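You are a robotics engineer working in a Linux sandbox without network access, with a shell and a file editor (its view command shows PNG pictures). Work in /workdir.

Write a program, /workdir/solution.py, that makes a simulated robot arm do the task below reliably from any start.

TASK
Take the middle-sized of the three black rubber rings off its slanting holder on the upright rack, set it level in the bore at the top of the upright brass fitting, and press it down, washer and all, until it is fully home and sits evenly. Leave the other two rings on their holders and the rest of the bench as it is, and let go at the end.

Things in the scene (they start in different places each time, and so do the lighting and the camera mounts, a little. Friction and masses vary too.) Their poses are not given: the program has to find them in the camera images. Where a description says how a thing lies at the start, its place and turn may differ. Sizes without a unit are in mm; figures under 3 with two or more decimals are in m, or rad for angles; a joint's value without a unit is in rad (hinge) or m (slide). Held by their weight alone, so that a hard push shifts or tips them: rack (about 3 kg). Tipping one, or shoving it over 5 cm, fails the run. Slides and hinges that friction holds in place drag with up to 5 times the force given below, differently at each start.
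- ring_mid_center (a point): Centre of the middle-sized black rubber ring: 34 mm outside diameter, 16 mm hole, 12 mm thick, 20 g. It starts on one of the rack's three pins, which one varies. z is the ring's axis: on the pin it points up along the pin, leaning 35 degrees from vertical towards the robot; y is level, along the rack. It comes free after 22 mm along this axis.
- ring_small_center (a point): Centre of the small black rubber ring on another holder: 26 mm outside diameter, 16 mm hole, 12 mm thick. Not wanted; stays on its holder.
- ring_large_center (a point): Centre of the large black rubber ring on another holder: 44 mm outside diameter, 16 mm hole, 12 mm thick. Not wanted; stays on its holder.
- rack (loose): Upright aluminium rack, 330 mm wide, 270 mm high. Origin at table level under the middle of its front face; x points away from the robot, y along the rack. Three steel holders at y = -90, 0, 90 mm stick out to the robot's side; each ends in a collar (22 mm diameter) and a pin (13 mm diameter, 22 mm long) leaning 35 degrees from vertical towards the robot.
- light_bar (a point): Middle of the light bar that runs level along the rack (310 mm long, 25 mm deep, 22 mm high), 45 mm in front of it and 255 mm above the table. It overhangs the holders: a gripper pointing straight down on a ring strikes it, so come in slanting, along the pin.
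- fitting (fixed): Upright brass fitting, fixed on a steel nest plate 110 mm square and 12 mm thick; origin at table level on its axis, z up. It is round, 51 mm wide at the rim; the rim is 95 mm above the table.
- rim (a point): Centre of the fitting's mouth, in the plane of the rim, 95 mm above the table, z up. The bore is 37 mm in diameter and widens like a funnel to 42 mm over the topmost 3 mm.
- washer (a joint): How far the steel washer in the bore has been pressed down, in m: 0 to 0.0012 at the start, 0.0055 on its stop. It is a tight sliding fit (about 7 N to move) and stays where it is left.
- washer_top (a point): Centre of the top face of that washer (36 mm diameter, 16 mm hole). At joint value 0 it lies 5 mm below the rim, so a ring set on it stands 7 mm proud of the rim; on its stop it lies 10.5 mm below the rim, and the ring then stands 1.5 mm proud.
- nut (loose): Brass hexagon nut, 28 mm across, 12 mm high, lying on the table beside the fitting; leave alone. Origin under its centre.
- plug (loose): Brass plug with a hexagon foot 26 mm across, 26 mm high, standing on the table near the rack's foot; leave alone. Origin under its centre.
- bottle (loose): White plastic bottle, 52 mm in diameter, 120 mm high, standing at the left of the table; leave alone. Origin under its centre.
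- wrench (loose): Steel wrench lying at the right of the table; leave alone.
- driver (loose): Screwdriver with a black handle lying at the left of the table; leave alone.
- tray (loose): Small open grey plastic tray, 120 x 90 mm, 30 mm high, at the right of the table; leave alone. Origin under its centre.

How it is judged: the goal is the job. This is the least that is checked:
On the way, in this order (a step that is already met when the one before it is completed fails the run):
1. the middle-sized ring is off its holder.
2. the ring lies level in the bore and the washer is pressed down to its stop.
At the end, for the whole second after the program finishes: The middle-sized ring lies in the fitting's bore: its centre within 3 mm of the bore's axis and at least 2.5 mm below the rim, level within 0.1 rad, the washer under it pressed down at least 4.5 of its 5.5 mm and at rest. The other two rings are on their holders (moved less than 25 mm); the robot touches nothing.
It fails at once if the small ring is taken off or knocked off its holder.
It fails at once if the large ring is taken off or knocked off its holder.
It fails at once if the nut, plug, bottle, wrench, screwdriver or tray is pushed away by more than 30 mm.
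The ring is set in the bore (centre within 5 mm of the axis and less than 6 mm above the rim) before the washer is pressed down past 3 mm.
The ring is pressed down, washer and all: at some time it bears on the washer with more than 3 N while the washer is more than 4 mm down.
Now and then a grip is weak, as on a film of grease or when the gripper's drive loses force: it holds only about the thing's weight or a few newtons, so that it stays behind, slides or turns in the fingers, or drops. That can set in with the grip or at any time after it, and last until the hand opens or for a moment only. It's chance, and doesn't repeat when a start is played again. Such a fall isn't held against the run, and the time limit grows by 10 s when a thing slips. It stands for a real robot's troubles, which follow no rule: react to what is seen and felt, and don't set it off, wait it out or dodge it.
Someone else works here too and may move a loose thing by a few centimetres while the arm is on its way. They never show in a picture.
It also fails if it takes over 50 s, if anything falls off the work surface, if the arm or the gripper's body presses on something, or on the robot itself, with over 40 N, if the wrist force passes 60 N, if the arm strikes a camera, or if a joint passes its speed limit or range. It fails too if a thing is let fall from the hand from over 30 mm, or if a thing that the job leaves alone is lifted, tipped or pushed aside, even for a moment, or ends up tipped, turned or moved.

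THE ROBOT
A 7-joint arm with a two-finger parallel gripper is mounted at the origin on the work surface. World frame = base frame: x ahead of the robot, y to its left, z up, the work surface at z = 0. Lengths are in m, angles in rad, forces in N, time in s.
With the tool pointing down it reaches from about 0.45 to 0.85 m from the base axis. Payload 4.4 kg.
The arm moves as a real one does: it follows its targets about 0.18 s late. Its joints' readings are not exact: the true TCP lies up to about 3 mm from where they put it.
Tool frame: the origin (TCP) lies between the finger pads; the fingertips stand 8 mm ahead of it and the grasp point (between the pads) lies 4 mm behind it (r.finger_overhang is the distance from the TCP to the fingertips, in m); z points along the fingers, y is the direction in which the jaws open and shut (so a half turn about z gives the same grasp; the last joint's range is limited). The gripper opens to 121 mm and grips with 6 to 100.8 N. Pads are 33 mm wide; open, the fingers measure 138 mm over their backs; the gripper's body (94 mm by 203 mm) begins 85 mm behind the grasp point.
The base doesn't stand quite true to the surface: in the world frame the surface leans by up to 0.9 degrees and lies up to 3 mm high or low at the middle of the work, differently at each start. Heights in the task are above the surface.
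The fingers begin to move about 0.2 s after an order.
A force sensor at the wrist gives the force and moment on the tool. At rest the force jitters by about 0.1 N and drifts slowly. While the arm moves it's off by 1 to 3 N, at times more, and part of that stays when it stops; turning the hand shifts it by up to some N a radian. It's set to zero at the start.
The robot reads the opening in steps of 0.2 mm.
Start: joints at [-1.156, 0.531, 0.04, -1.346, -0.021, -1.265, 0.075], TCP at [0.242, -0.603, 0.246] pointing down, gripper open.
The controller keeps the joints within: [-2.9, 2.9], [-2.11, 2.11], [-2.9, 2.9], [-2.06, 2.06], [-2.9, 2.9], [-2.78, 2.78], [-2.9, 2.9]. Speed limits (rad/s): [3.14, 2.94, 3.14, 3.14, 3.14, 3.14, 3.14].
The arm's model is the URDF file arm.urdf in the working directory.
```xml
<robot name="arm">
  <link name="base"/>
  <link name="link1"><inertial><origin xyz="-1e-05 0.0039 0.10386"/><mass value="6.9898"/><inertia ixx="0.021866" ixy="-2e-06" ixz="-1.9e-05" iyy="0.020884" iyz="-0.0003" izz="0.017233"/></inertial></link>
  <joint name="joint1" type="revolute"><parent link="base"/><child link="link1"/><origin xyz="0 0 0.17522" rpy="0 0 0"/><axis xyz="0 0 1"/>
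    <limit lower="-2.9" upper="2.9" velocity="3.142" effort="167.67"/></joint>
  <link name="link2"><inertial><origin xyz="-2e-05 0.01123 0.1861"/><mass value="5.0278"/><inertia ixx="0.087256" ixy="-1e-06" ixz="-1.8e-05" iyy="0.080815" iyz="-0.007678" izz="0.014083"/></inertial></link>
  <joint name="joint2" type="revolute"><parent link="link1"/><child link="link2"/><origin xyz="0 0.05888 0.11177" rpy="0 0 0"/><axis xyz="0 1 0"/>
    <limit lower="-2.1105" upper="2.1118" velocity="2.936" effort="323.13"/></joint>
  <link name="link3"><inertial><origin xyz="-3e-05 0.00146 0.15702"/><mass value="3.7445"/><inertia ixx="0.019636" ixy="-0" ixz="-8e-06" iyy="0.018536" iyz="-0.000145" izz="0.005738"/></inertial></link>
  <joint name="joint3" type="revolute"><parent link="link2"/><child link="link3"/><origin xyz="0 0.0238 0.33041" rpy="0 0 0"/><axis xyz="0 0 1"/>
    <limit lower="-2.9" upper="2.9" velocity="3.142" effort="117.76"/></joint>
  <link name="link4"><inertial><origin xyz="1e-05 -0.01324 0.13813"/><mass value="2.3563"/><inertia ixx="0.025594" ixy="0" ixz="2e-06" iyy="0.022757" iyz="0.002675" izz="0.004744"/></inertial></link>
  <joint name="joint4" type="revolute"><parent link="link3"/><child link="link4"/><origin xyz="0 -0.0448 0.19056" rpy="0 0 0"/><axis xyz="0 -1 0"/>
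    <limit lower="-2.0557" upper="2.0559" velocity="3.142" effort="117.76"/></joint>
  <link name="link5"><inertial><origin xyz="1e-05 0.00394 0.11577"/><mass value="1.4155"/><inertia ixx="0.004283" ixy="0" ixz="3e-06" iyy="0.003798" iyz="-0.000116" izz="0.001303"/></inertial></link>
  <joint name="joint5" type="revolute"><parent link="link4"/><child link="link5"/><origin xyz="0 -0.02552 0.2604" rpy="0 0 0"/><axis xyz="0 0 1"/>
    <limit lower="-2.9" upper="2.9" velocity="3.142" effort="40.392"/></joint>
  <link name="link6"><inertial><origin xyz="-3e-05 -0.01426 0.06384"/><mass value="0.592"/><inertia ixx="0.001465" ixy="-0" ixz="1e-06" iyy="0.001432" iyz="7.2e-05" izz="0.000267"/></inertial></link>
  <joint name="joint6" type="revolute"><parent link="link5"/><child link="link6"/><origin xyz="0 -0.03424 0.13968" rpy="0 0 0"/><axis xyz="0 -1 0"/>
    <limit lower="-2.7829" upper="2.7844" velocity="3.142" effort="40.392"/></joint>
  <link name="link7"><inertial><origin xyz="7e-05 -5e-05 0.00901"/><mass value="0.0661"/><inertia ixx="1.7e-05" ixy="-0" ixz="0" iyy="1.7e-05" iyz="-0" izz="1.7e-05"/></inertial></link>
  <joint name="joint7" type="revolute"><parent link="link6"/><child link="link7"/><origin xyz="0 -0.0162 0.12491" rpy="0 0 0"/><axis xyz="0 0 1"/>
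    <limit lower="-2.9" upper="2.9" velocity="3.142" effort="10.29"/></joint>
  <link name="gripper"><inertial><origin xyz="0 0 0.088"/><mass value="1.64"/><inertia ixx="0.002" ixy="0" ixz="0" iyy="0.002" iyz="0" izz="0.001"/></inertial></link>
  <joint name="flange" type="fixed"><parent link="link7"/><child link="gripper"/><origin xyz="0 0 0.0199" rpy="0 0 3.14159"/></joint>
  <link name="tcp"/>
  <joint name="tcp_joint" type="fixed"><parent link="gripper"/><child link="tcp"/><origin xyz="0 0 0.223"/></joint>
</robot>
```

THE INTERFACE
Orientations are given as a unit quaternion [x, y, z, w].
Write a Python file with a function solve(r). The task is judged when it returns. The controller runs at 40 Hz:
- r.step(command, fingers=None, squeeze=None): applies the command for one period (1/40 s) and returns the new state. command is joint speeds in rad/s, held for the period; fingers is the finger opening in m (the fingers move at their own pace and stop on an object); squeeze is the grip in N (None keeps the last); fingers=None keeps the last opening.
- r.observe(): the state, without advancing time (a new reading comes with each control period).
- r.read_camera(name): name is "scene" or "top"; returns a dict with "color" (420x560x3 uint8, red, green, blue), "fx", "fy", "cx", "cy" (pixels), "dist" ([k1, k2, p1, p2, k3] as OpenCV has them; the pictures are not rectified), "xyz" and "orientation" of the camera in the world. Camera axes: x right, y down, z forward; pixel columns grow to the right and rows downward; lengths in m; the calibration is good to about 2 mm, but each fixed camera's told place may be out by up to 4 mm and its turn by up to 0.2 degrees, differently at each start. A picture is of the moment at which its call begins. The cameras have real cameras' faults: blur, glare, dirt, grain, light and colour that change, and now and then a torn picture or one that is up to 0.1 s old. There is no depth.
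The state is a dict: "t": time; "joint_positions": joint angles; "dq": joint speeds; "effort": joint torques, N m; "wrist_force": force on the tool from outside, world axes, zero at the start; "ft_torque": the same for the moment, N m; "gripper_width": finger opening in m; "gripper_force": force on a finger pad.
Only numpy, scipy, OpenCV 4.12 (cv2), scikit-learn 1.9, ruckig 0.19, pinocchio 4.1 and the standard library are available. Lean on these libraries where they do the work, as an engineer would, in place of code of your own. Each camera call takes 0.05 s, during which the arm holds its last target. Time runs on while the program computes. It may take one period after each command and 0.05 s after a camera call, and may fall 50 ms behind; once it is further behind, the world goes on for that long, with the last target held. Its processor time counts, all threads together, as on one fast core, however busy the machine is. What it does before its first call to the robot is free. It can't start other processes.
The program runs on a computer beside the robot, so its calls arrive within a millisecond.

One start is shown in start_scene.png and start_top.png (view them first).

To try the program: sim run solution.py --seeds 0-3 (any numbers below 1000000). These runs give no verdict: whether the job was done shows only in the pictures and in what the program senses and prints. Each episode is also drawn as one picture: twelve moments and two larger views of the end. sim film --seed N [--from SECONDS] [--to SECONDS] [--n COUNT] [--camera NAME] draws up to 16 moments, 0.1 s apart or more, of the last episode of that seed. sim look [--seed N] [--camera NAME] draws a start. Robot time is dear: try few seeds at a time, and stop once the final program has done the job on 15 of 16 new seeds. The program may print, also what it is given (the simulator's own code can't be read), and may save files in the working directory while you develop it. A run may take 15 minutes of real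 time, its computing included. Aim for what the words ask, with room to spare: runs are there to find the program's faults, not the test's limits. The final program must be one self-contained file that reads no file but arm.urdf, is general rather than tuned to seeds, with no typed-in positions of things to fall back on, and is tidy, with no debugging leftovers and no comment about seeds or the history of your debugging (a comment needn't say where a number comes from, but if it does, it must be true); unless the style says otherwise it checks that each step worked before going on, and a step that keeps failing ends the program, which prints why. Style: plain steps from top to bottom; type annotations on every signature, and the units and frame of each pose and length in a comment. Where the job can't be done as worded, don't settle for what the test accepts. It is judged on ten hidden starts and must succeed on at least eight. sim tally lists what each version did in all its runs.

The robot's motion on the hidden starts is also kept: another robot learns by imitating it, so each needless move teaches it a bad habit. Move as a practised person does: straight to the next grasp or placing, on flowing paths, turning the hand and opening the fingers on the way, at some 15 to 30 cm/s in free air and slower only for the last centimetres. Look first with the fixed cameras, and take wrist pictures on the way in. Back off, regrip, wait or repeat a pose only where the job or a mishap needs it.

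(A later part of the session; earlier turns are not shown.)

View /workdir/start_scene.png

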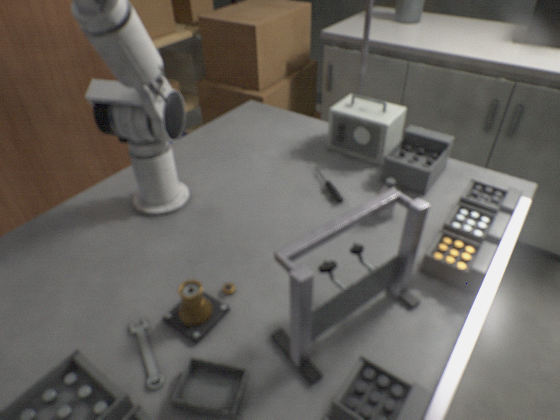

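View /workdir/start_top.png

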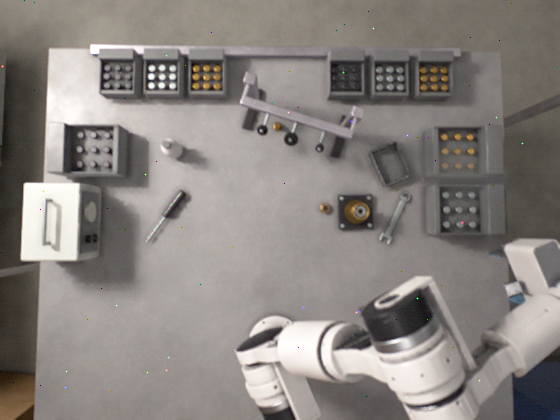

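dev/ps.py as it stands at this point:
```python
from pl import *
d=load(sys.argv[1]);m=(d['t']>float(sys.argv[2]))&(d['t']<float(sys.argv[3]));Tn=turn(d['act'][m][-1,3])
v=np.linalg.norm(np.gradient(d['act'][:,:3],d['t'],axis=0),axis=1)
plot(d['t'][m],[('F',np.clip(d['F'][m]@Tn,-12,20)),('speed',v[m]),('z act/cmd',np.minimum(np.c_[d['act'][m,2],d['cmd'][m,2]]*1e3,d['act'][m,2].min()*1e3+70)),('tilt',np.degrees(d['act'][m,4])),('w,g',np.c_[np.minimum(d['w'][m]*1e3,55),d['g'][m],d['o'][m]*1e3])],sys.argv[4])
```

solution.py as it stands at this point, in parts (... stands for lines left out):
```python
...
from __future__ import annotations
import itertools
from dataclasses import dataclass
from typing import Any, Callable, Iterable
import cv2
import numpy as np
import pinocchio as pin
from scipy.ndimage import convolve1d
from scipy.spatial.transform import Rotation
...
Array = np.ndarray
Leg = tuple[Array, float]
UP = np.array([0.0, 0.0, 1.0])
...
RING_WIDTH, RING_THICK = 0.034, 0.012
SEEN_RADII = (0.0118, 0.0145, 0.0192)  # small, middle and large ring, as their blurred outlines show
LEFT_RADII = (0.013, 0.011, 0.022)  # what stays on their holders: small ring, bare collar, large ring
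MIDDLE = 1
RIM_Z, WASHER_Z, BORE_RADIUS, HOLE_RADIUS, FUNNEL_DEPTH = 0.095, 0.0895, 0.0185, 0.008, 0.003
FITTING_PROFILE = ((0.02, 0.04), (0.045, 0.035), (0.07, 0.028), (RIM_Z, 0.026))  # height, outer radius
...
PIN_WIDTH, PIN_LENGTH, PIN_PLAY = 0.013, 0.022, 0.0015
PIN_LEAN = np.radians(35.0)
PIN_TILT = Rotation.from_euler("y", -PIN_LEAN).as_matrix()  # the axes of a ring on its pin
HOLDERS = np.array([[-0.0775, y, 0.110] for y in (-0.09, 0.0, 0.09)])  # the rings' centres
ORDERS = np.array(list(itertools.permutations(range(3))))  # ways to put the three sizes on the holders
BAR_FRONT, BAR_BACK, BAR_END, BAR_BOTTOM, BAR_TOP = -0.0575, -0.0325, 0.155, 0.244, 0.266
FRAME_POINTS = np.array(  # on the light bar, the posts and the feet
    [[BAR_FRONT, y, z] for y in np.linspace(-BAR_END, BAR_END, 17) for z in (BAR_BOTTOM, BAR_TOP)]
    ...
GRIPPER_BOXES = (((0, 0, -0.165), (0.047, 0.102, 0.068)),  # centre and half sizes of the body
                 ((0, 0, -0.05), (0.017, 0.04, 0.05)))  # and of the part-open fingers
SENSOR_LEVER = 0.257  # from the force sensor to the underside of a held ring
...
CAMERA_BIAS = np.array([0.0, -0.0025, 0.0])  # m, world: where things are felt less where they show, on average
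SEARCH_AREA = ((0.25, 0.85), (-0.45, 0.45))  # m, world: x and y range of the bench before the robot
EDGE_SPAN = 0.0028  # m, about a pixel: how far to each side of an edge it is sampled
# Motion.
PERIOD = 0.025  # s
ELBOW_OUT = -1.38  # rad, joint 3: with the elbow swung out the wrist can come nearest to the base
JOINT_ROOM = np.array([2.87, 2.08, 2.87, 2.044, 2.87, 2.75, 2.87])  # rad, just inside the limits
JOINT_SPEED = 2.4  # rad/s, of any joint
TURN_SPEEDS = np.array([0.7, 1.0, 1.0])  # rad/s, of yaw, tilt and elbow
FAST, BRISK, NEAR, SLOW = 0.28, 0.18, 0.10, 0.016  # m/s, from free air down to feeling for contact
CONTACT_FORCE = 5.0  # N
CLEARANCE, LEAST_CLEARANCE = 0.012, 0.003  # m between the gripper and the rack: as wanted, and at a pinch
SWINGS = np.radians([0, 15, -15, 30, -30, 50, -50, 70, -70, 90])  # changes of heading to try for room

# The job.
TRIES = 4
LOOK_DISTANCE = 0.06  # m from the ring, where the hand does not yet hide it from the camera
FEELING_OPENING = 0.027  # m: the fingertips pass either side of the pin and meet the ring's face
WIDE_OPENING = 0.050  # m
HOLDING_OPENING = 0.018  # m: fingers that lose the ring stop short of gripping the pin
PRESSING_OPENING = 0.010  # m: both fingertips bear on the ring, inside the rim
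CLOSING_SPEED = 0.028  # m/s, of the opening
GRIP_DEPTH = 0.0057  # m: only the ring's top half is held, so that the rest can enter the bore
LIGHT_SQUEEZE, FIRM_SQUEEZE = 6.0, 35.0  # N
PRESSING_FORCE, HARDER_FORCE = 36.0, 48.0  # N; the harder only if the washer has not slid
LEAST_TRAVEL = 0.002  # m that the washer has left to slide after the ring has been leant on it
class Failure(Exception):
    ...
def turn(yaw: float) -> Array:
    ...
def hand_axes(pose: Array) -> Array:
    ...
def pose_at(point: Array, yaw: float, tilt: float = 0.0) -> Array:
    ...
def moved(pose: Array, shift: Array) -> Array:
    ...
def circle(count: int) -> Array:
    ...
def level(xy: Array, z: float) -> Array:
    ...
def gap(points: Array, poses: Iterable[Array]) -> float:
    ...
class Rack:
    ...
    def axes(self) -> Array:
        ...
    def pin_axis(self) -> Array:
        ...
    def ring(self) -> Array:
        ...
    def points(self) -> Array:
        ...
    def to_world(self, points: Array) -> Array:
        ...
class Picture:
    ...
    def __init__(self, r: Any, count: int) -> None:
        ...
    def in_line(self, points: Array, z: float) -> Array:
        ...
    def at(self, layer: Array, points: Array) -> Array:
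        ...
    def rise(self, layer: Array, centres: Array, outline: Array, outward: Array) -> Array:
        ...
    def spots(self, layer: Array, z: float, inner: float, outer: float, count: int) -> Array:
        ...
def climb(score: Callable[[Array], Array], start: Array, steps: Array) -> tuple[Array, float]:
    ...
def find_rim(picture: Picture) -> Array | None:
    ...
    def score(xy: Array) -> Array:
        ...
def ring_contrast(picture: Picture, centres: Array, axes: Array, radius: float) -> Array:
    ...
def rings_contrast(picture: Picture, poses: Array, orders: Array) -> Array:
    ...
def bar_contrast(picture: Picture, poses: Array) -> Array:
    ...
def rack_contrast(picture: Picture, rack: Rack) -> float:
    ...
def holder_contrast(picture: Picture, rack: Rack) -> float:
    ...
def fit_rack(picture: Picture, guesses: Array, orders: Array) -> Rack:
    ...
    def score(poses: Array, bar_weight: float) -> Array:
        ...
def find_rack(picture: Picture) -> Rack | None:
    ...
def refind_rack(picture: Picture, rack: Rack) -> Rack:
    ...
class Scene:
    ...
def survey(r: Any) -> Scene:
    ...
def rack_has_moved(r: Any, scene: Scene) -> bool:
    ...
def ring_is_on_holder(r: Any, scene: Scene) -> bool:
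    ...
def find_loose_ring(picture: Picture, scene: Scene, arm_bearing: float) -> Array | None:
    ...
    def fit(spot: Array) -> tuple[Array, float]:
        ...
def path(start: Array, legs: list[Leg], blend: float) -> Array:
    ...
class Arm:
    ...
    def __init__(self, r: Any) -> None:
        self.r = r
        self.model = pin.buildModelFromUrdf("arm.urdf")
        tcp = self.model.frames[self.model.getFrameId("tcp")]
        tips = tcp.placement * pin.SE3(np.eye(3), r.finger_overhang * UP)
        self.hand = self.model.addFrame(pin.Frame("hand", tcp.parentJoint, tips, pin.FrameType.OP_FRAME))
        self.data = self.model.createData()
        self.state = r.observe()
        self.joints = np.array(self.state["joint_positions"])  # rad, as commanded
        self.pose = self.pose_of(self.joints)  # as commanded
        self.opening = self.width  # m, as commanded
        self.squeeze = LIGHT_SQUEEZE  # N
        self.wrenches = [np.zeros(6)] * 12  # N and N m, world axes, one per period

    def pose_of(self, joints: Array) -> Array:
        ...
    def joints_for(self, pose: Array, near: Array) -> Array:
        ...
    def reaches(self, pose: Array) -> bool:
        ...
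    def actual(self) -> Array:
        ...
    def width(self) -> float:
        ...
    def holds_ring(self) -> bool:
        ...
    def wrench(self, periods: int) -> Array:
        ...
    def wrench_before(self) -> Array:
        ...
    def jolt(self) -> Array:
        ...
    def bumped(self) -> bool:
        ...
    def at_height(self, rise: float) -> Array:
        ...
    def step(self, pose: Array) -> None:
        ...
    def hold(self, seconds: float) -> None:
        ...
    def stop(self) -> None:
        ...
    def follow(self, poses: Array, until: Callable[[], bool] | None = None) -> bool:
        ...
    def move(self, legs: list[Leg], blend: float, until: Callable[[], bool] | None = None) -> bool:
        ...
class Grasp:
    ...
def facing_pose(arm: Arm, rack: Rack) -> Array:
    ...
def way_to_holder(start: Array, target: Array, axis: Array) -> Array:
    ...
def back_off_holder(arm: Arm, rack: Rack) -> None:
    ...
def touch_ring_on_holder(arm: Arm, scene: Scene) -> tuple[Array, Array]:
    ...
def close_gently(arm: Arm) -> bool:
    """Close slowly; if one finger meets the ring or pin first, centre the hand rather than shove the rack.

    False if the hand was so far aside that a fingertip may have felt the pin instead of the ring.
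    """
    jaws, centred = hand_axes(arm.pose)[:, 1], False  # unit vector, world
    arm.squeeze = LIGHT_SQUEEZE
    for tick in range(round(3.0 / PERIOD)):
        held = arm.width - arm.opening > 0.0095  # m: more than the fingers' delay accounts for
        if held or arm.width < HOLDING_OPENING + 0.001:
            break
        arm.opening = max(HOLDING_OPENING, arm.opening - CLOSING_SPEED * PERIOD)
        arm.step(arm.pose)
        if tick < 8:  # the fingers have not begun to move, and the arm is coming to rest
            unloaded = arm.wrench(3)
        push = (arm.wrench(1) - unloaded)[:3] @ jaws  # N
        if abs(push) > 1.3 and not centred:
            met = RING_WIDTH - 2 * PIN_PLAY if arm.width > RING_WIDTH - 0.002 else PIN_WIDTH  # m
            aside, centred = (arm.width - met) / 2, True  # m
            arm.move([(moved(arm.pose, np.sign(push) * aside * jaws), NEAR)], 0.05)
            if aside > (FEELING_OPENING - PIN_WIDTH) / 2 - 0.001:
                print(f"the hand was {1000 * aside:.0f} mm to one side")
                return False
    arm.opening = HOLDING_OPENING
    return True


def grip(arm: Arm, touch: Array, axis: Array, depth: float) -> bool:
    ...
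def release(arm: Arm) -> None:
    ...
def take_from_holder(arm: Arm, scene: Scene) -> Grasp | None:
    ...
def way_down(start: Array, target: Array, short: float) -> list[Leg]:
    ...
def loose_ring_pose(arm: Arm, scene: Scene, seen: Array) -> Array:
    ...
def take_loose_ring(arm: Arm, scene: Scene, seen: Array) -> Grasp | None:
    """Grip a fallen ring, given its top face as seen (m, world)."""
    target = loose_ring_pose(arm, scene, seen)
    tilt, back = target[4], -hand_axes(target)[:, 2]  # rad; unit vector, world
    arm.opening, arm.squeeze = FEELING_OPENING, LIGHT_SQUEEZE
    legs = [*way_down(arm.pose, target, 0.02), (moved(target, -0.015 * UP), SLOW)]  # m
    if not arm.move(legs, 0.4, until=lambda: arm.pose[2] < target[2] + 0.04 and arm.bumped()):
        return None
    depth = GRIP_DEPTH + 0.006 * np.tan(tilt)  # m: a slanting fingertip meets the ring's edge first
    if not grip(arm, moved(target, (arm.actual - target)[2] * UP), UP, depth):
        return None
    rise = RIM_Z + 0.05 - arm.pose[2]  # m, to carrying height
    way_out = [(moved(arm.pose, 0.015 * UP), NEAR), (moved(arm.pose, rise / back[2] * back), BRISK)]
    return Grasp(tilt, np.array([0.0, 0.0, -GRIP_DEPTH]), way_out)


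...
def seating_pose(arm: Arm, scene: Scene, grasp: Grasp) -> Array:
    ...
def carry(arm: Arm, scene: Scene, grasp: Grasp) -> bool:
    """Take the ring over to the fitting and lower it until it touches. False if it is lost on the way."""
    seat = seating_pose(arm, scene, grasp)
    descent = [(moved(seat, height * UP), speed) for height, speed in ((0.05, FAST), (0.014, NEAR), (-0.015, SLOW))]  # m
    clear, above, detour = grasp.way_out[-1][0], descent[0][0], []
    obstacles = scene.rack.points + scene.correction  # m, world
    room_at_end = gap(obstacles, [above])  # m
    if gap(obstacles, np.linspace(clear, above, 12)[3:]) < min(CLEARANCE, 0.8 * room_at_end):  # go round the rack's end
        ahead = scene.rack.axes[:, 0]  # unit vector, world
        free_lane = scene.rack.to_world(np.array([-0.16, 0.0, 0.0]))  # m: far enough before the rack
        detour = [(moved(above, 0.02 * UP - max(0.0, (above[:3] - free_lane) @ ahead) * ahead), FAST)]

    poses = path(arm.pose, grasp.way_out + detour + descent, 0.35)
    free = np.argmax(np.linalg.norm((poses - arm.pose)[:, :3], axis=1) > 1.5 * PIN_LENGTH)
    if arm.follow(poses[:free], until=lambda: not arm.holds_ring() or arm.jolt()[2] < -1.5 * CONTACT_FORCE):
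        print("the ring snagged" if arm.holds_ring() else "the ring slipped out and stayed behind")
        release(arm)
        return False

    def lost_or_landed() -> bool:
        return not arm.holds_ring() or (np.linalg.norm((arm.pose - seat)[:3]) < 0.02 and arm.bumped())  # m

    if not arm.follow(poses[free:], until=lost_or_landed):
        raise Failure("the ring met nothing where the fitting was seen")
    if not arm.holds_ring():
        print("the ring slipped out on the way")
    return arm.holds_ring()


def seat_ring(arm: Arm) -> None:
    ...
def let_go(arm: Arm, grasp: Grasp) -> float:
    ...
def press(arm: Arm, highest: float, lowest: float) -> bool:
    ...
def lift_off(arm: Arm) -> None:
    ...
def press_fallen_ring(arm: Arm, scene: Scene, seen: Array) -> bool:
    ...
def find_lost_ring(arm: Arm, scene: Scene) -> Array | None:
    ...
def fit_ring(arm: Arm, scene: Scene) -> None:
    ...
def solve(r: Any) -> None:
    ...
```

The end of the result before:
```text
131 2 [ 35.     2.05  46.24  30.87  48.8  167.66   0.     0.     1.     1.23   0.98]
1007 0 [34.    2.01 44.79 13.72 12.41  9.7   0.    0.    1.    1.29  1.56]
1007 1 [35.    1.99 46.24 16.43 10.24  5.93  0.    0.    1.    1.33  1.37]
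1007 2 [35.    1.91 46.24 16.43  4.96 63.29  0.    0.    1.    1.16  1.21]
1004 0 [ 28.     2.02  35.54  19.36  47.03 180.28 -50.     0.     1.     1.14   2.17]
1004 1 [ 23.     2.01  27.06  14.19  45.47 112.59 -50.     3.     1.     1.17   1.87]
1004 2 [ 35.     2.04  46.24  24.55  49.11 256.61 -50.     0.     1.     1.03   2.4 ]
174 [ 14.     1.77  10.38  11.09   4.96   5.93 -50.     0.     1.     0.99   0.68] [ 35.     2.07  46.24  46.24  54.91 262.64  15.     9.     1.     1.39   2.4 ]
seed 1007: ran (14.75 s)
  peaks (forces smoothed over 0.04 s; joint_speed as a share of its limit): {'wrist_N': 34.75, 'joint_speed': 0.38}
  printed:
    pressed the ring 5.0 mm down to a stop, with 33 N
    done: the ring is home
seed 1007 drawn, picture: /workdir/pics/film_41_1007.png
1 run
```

```bash
cd /workdir; sim run solution.py --seeds 2000-2007 | grep -v drawn
```

```text
seed 2000: ran (14.9 s)
  peaks (forces smoothed over 0.04 s; joint_speed as a share of its limit): {'wrist_N': 35.34, 'joint_speed': 0.37}
  printed:
    pressed the ring 5.4 mm down to a stop, with 33 N
    done: the ring is home
seed 2001: ran (32.22 s)
  peaks (forces smoothed over 0.04 s; joint_speed as a share of its limit): {'wrist_N': 35.62, 'joint_speed': 0.36}
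  printed:
    the ring snagged
    looking for the ring
    the ring snagged
    looking for the ring
    the ring snagged
    looking for the ring
    pressed the ring 5.1 mm down to a stop, with 33 N
    done: the ring is home
seed 2002: ran (13.95 s)
  peaks (forces smoothed over 0.04 s; joint_speed as a share of its limit): {'wrist_N': 37.25, 'joint_speed': 0.37}
  printed:
    pressed the ring 4.7 mm down to a stop, with 36 N
    done: the ring is home
seed 2003: ran (16.45 s)
  peaks (forces smoothed over 0.04 s; joint_speed as a share of its limit): {'wrist_N': 34.96, 'joint_speed': 0.36}
  printed:
    pressed the ring 5.4 mm down to a stop, with 33 N
    done: the ring is home
seed 2004: ran (15.85 s)
  peaks (forces smoothed over 0.04 s; joint_speed as a share of its limit): {'wrist_N': 35.24, 'joint_speed': 0.35}
  printed:
    pressed the ring 5.3 mm down to a stop, with 33 N
    done: the ring is home
seed 2005: ran (13.92 s)
  peaks (forces smoothed over 0.04 s; joint_speed as a share of its limit): {'wrist_N': 36.46, 'joint_speed': 0.34}
  printed:
    pressed the ring 4.4 mm down to a stop, with 35 N
    done: the ring is home
seed 2006: ran (14.72 s)
  peaks (forces smoothed over 0.04 s; joint_speed as a share of its limit): {'wrist_N': 37.91, 'joint_speed': 0.37}
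  printed:
    pressed the ring 4.7 mm down to a stop, with 36 N
    done: the ring is home
seed 2007: ran (14.75 s)
  peaks (forces smoothed over 0.04 s; joint_speed as a share of its limit): {'wrist_N': 36.68, 'joint_speed': 0.37}
  printed:
    pressed the ring 5.4 mm down to a stop, with 35 N
    done: the ring is home
8 run
```

```bash
cd /workdir; cat solution.py dev/inj.py dev/log.py > dev/run.py; echo none > dev/mode; sim run dev/run.py --seeds 2001 | tee /tmp/o; n=$(grep -o 'logs/[0-9.]*[0-9]' /tmp/o | cut -d/ -f2); cd dev; python ps.py $n 3.5 13 /tmp/a.png
```

View /tmp/a.png

```text
seed 2001: ran (32.22 s)
  peaks (forces smoothed over 0.04 s; joint_speed as a share of its limit): {'wrist_N': 35.62, 'joint_speed': 0.36}
  printed:
    DBG corr [ 3.  -1.3  0. ] tilt 35 7.075
    the ring snagged
    looking for the ring
    DBG corr [ 3.1 -1.3  0. ] tilt 35 12.425
    the ring snagged
    looking for the ring
    DBG corr [ 3.1 -1.3  0. ] tilt 35 17.75
    the ring snagged
    looking for the ring
    DBG corr [3.1 0.  0. ] tilt 35 22.975
    pressed the ring 5.1 mm down to a stop, with 33 N
    done: the ring is home
    dev/logs/0.4481.pkl
seed 2001 drawn, picture: /workdir/pics/film_50_2001.png
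1 run
```

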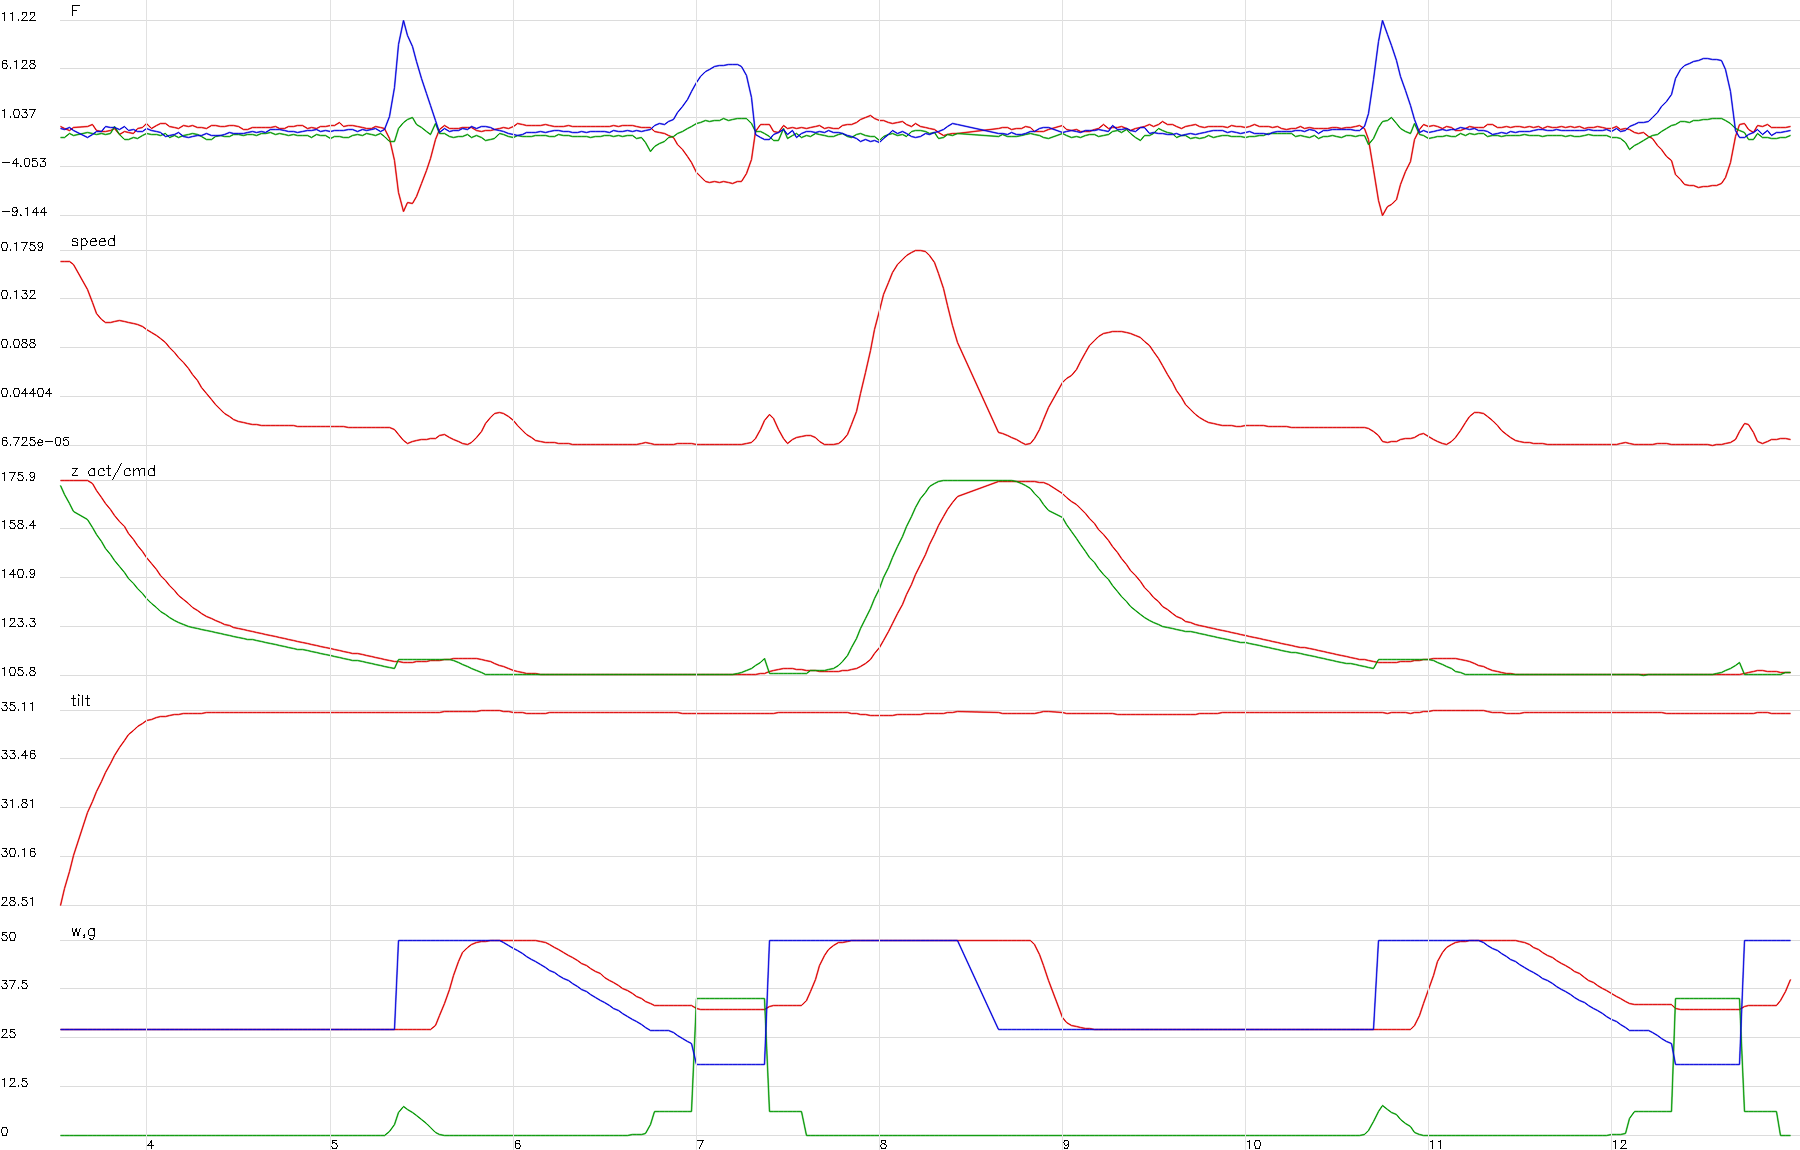

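```bash
cd /workdir; python - <<'E'
s=open('solution.py').read()
def rep(a,b):
    global s
    assert s.count(a)==1,(s.count(a),a); s=s.replace(a,b)
rep("world axes, one per period\n","world axes, one per period\n        self.open_hand_force = np.zeros(3)  # N, world: the reading just before the fingers last closed\n")
rep('''            unloaded = arm.wrench(3)
        push = (arm.wrench(1) - unloaded)[:3] @ jaws''','''            arm.open_hand_force = arm.wrench(3)[:3]
        push = (arm.wrench(1)[:3] - arm.open_hand_force) @ jaws''')
rep('''    if arm.follow(poses[:free], until=lambda: not arm.holds_ring() or arm.jolt()[2] < -1.5 * CONTACT_FORCE):
        print("the ring snagged" if arm.holds_ring() else "the ring slipped out and stayed behind")
        release(arm)
        return False

    def lost_or_landed() -> bool:
        return not arm.holds_ring() or (np.linalg.norm((arm.pose - seat)[:3]) < 0.02 and arm.bumped())  # m

''','''
    def lost_or_snagged() -> bool:
        return not arm.holds_ring() or arm.open_hand_force[2] - arm.wrench(1)[2] > SNAG_FORCE

    def lost_or_landed() -> bool:
        return not arm.holds_ring() or (np.linalg.norm((arm.pose - seat)[:3]) < 0.02 and arm.bumped())  # m

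    if arm.follow(poses[:free], until=lost_or_snagged):
        print("the ring snagged" if arm.holds_ring() else "the ring slipped out as it was lifted")
        release(arm)
        return False
''')
rep("CONTACT_FORCE = 5.0  # N","CONTACT_FORCE, SNAG_FORCE = 5.0, 8.0  # N")
rep('''UP), UP, depth):
        return None''','''UP), UP, depth):
        release(arm)
        return None''')
open('solution.py','w').write(s)
E
sim run solution.py --seeds 2001 | grep -v drawn; sim run solution.py --seeds 3000-3007 | grep -v drawn
```

```text
seed 2001: ran (15.37 s)
  peaks (forces smoothed over 0.04 s; joint_speed as a share of its limit): {'wrist_N': 35.69, 'joint_speed': 0.36}
  printed:
    pressed the ring 5.2 mm down to a stop, with 33 N
    done: the ring is home
1 run
seed 3000: ran (16.12 s)
  peaks (forces smoothed over 0.04 s; joint_speed as a share of its limit): {'wrist_N': 37.67, 'joint_speed': 0.38}
  printed:
    pressed the ring 4.9 mm down to a stop, with 36 N
    done: the ring is home
seed 3001: ran (14.2 s)
  peaks (forces smoothed over 0.04 s; joint_speed as a share of its limit): {'wrist_N': 37.05, 'joint_speed': 0.37}
  printed:
    pressed the ring 5.6 mm down to a stop, with 36 N
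    done: the ring is home
seed 3002: ran (21.3 s)
  peaks (forces smoothed over 0.04 s; joint_speed as a share of its limit): {'wrist_N': 37.82, 'joint_speed': 0.38}
  printed:
    the ring slipped out as it was lifted
    looking for the ring
    pressed the ring 4.9 mm down to a stop, with 36 N
    done: the ring is home
seed 3003: ran (20.05 s)
  peaks (forces smoothed over 0.04 s; joint_speed as a share of its limit): {'wrist_N': 36.96, 'joint_speed': 0.37}
  printed:
    the ring slipped out as it was lifted
    looking for the ring
    pressed the ring 5.0 mm down to a stop, with 35 N
    done: the ring is home
seed 3004: ran (14.57 s)
  peaks (forces smoothed over 0.04 s; joint_speed as a share of its limit): {'wrist_N': 37.02, 'joint_speed': 0.38}
  printed:
    pressed the ring 4.8 mm down to a stop, with 35 N
    done: the ring is home
seed 3005: ran (14.92 s)
  peaks (forces smoothed over 0.04 s; joint_speed as a share of its limit): {'wrist_N': 37.58, 'joint_speed': 0.42}
  printed:
    pressed the ring 5.5 mm down to a stop, with 36 N
    done: the ring is home
seed 3006: ran (15.4 s)
  peaks (forces smoothed over 0.04 s; joint_speed as a share of its limit): {'wrist_N': 35.99, 'joint_speed': 0.45}
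  printed:
    pressed the ring 4.9 mm down to a stop, with 34 N
    done: the ring is home
seed 3007: ran (15.05 s)
  peaks (forces smoothed over 0.04 s; joint_speed as a share of its limit): {'wrist_N': 36.38, 'joint_speed': 0.38}
  printed:
    pressed the ring 5.2 mm down to a stop, with 34 N
    done: the ring is home
8 run
```

```bash
cd /workdir; sim run solution.py --seeds 3008-3015 | grep -v drawn; python - <<'E'
import cv2,glob,numpy as np
for k,rg in enumerate((range(3000,3008),range(3008,3016))):
    T=[]
    for s in rg:
        im=cv2.imread(glob.glob(f'pics/film_*_{s}.png')[0])
        first=cv2.resize(im[:225,:300],(600,450),interpolation=cv2.INTER_CUBIC)[130:430,160:500];last=im[675:1125,600:][130:430,160:500]
        t=cv2.resize(np.hstack([first,last]),None,fx=1.4,fy=1.4,interpolation=cv2.INTER_CUBIC);cv2.putText(t,str(s),(5,25),0,.8,(0,255,255),2);T.append(t)
    cv2.imwrite(f'/tmp/{"ab"[k]}.png',np.vstack([np.hstack(T[i:i+2]) for i in range(0,8,2)]))
E
```

View /tmp/a.png

View /tmp/b.png

```text
seed 3008: ran (13.72 s)
  peaks (forces smoothed over 0.04 s; joint_speed as a share of its limit): {'wrist_N': 35.32, 'joint_speed': 0.38}
  printed:
    pressed the ring 4.6 mm down to a stop, with 33 N
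    done: the ring is home
seed 3009: ran (14.47 s)
  peaks (forces smoothed over 0.04 s; joint_speed as a share of its limit): {'wrist_N': 36.95, 'joint_speed': 0.41}
  printed:
    pressed the ring 5.1 mm down to a stop, with 35 N
    done: the ring is home
seed 3010: ran (14.27 s)
  peaks (forces smoothed over 0.04 s; joint_speed as a share of its limit): {'wrist_N': 34.97, 'joint_speed': 0.37}
  printed:
    pressed the ring 4.9 mm down to a stop, with 33 N
    done: the ring is home
seed 3011: ran (13.75 s)
  peaks (forces smoothed over 0.04 s; joint_speed as a share of its limit): {'wrist_N': 36.66, 'joint_speed': 0.38}
  printed:
    pressed the ring 5.5 mm down to a stop, with 35 N
    done: the ring is home
seed 3012: ran (14.52 s)
  peaks (forces smoothed over 0.04 s; joint_speed as a share of its limit): {'wrist_N': 34.71, 'joint_speed': 0.37}
  printed:
    pressed the ring 4.9 mm down to a stop, with 33 N
    done: the ring is home
seed 3013: ran (14.6 s)
  peaks (forces smoothed over 0.04 s; joint_speed as a share of its limit): {'wrist_N': 35.64, 'joint_speed': 0.38}
  printed:
    pressed the ring 4.9 mm down to a stop, with 33 N
    done: the ring is home
seed 3014: ran (16.85 s)
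  peaks (forces smoothed over 0.04 s; joint_speed as a share of its limit): {'wrist_N': 34.84, 'joint_speed': 0.37}
  printed:
    pressed the ring 5.2 mm down to a stop, with 33 N
    done: the ring is home
seed 3015: ran (14.72 s)
  peaks (forces smoothed over 0.04 s; joint_speed as a share of its limit): {'wrist_N': 37.66, 'joint_speed': 0.37}
  printed:
    pressed the ring 5.1 mm down to a stop, with 36 N
    done: the ring is home
8 run
```

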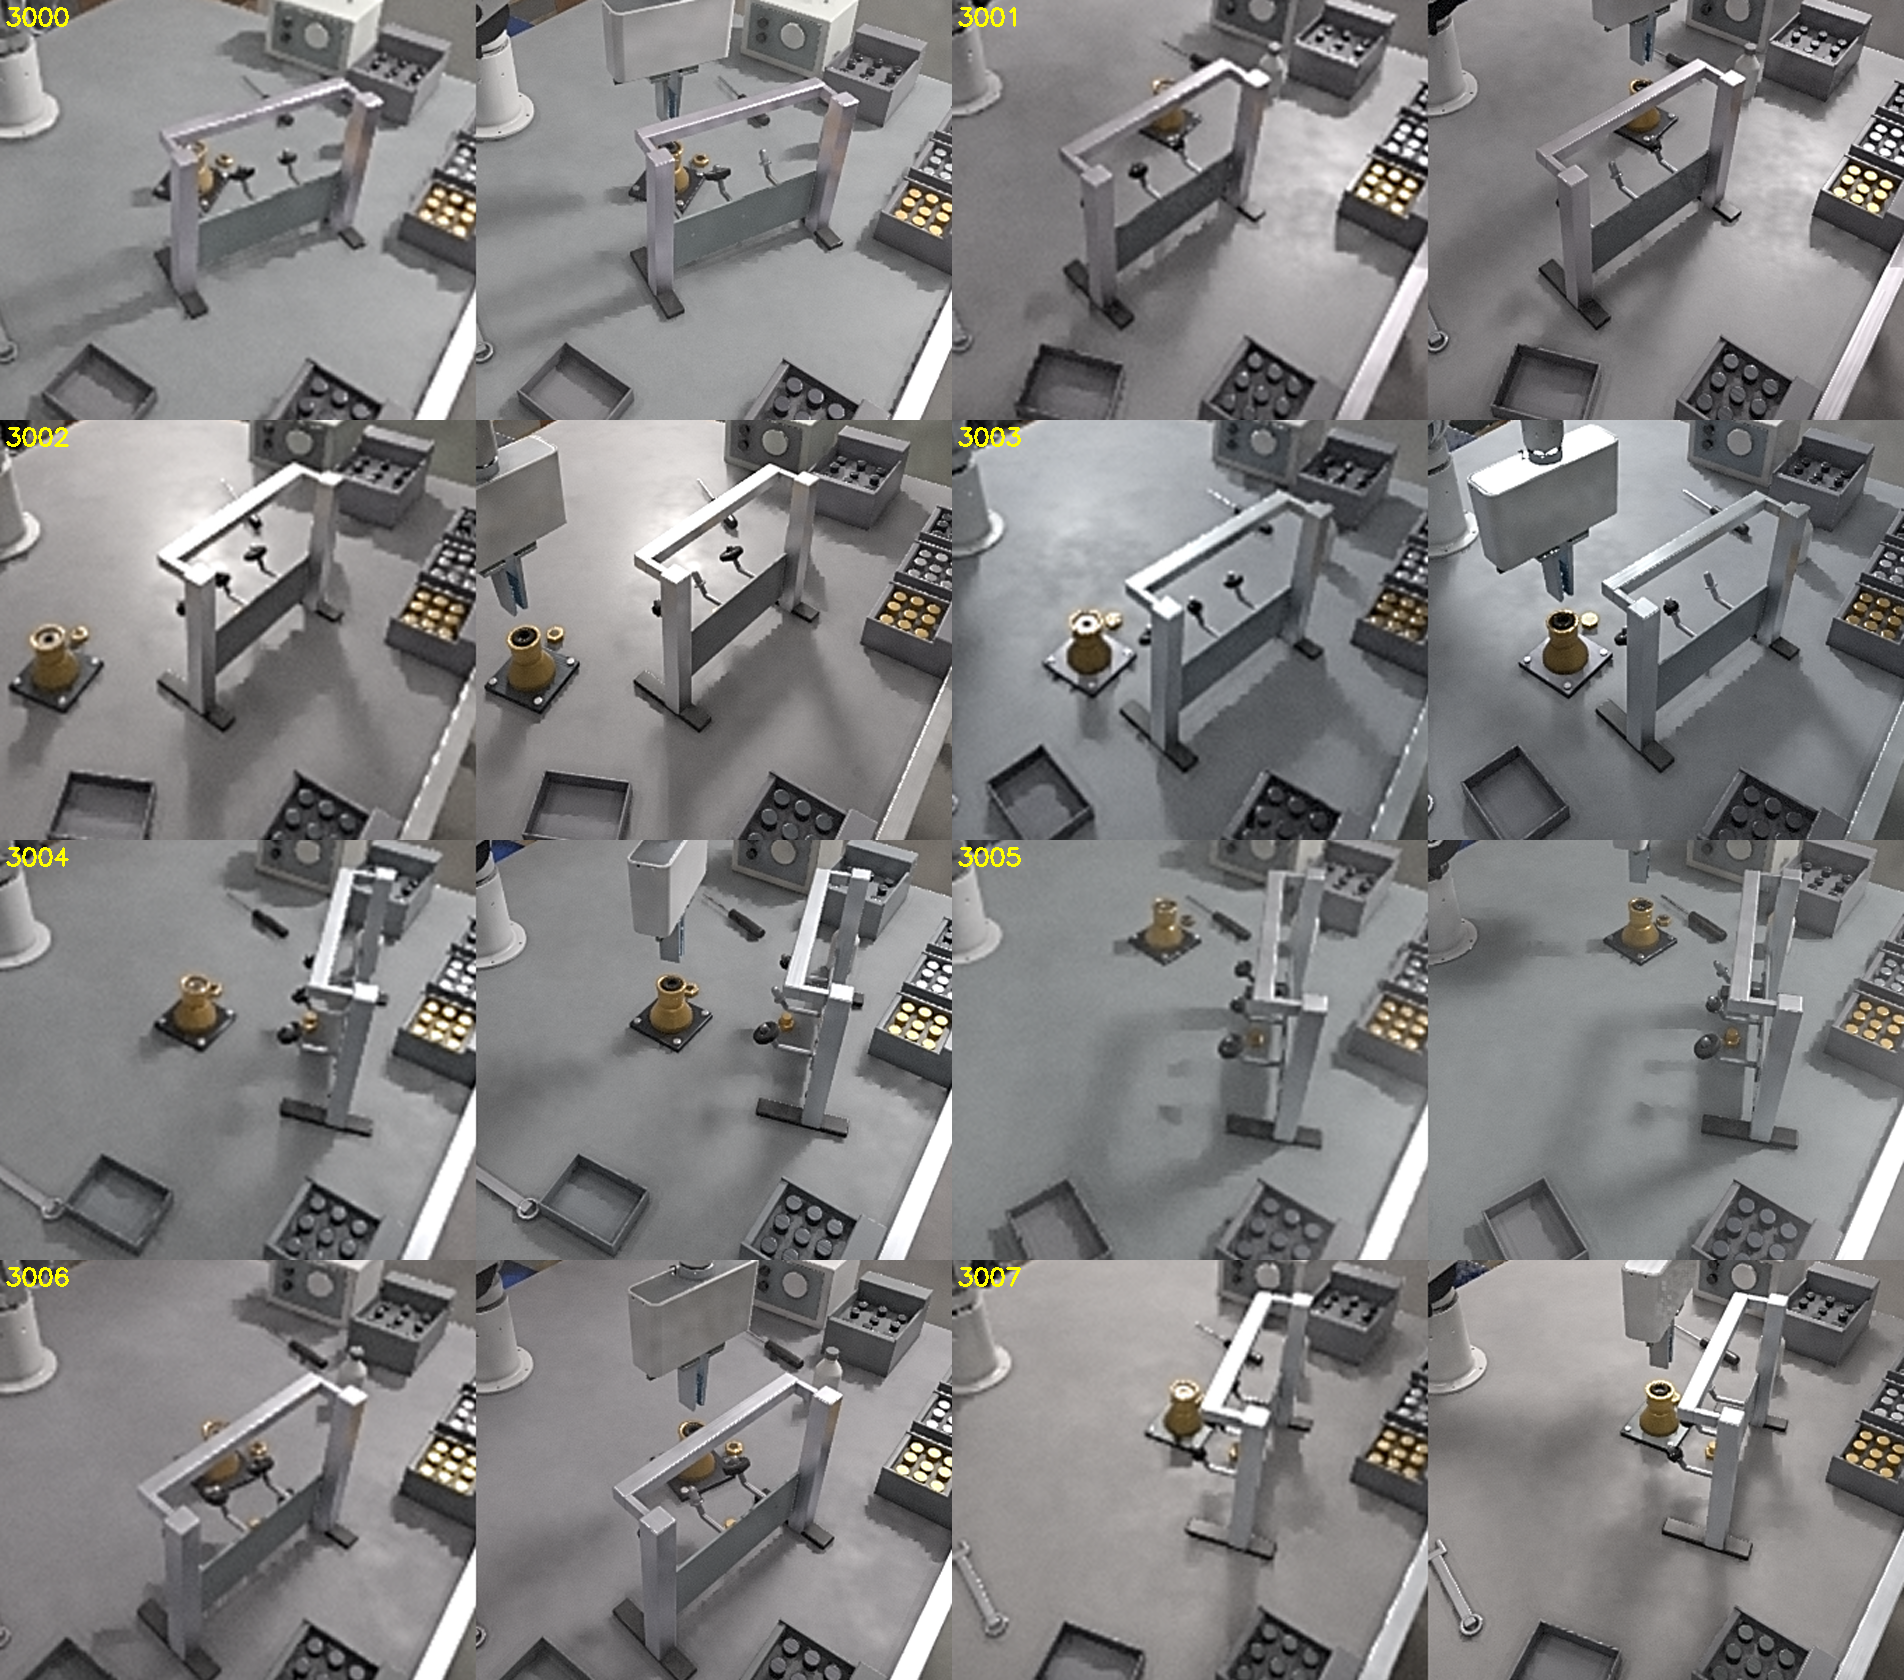

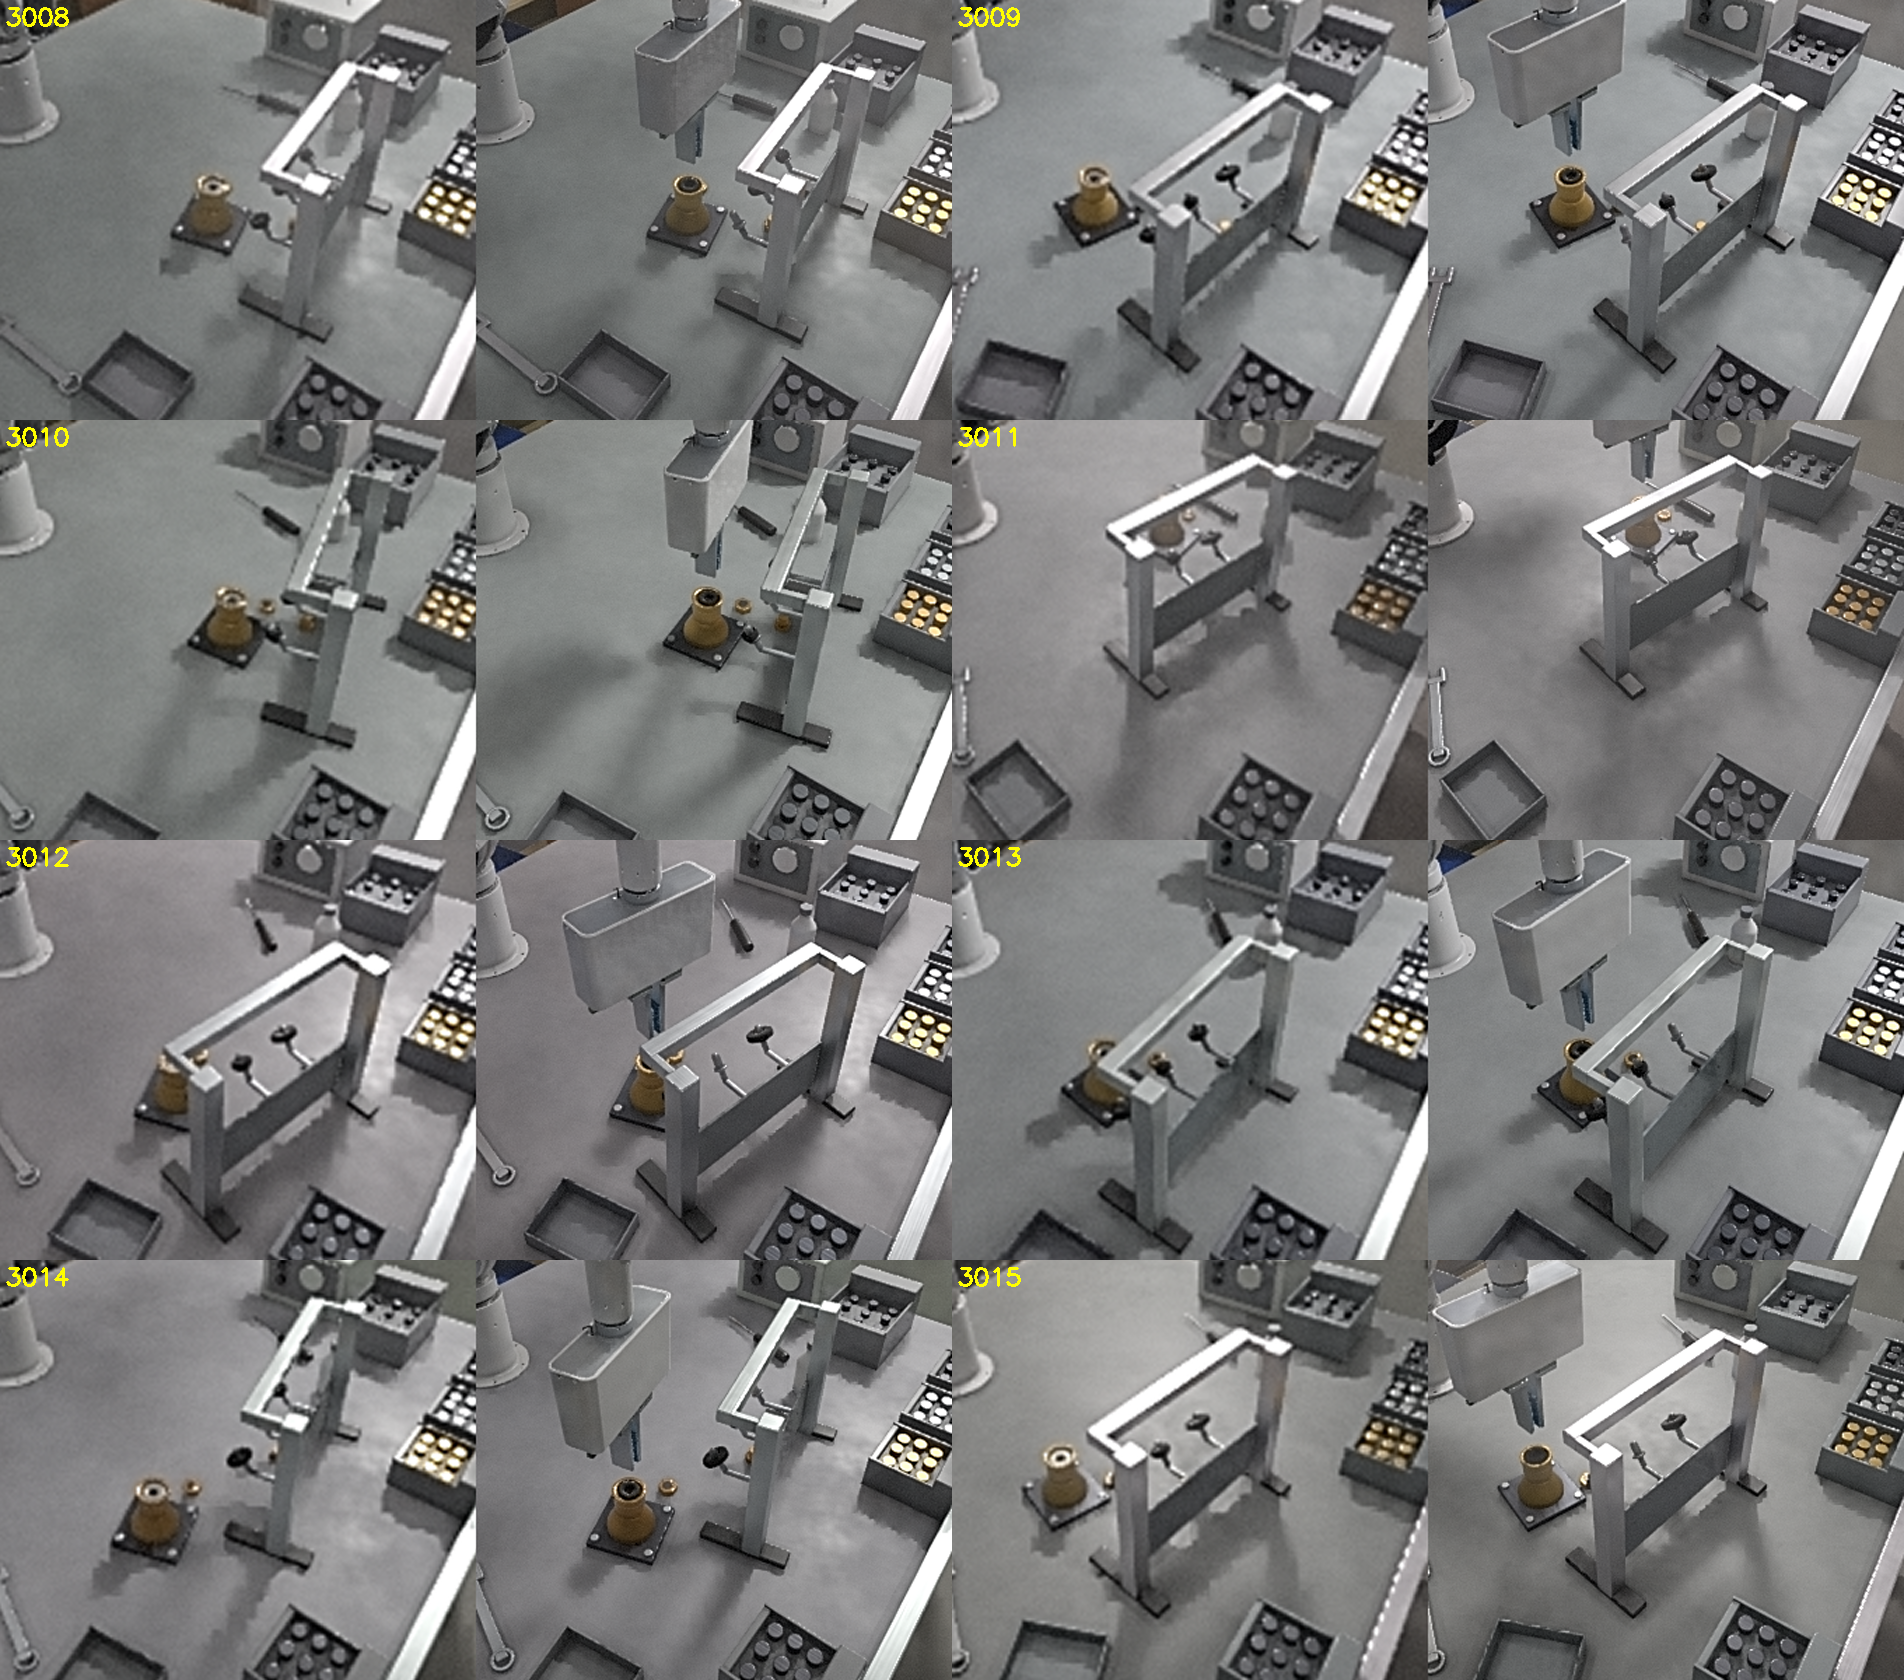

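```bash
cd /workdir; grep -nEi "dbg|seed|pickle|open\(" solution.py; python - <<'E'
import ast,re
s=open('solution.py').read();t=ast.parse(s)
for n in ast.walk(t):
    if isinstance(n,ast.FunctionDef):
        if n.returns is None or any(a.annotation is None and a.arg!='self' for a in n.args.args): print('unannotated',n.name)
        if len(re.findall(r'\b'+n.name+r'\b',s))<2 and n.name!='solve': print('unused',n.name)
for c in set(re.findall(r'\b[A-Z][A-Z_]{2,}\b',s)):
    if len(re.findall(r'\b'+c+r'\b',s))<2: print('once',c)
print(len(s.splitlines()),'lines')
E
sim tally solution.py | tail -12
```

```text
once WARP_INVERSE_MAP
once LOCAL_WORLD_ALIGNED
once OP_FRAME
once BORDER_REPLICATE
once INTER_CUBIC
once INTER_LINEAR
853 lines
version 1, dev/cap.py: 8 runs, on seeds 0-7; peak wrist force 0 N, highest fall 0 mm, largest shift of a thing to be left alone 0 mm
version 2, dev/run.py: 1 runs, on seeds 7; peak wrist force 46 N, highest fall 0 mm, largest shift of a thing to be left alone 0 mm
version 3, dev/run.py: 3 runs, on seeds 0,3,5; peak wrist force 40 N, highest fall 0 mm, largest shift of a thing to be left alone 2 mm
version 4, dev/run.py: 5 runs, on seeds 1,5,119,127,131; peak wrist force 41 N, highest fall 0 mm, largest shift of a thing to be left alone 11 mm
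version 5, dev/run.py: 6 runs, on seeds 1-2,4,6,116,143; peak wrist force 41 N, highest fall 0 mm, largest shift of a thing to be left alone 9 mm
version 6, dev/run.py: 3 runs, on seeds 1,8-9; peak wrist force 23 N, highest fall 110 mm, largest shift of a thing to be left alone 85 mm
version 7, dev/run.py: 3 runs, on seeds 1,7-8; peak wrist force 35 N, highest fall 76 mm, largest shift of a thing to be left alone 0 mm
version 8, dev/run.py: 3 runs, on seeds 7-9; peak wrist force 37 N, highest fall 14 mm, largest shift of a thing to be left alone 0 mm
version 9, solution.py: 8 runs, on seeds 1000-1007; peak wrist force 38 N, highest fall 0 mm, largest shift of a thing to be left alone 0 mm
version 10, solution.py: 9 runs, on seeds 1007,2000-2007; peak wrist force 38 N, highest fall 0 mm, largest shift of a thing to be left alone 0 mm
version 11, dev/run.py: 1 runs, on seeds 2001; peak wrist force 36 N, highest fall 0 mm, largest shift of a thing to be left alone 0 mm
version 12, solution.py as it stands: 17 runs, on seeds 2001,3000-3015; peak wrist force 38 N, highest fall 0 mm, largest shift of a thing to be left alone 0 mm
```

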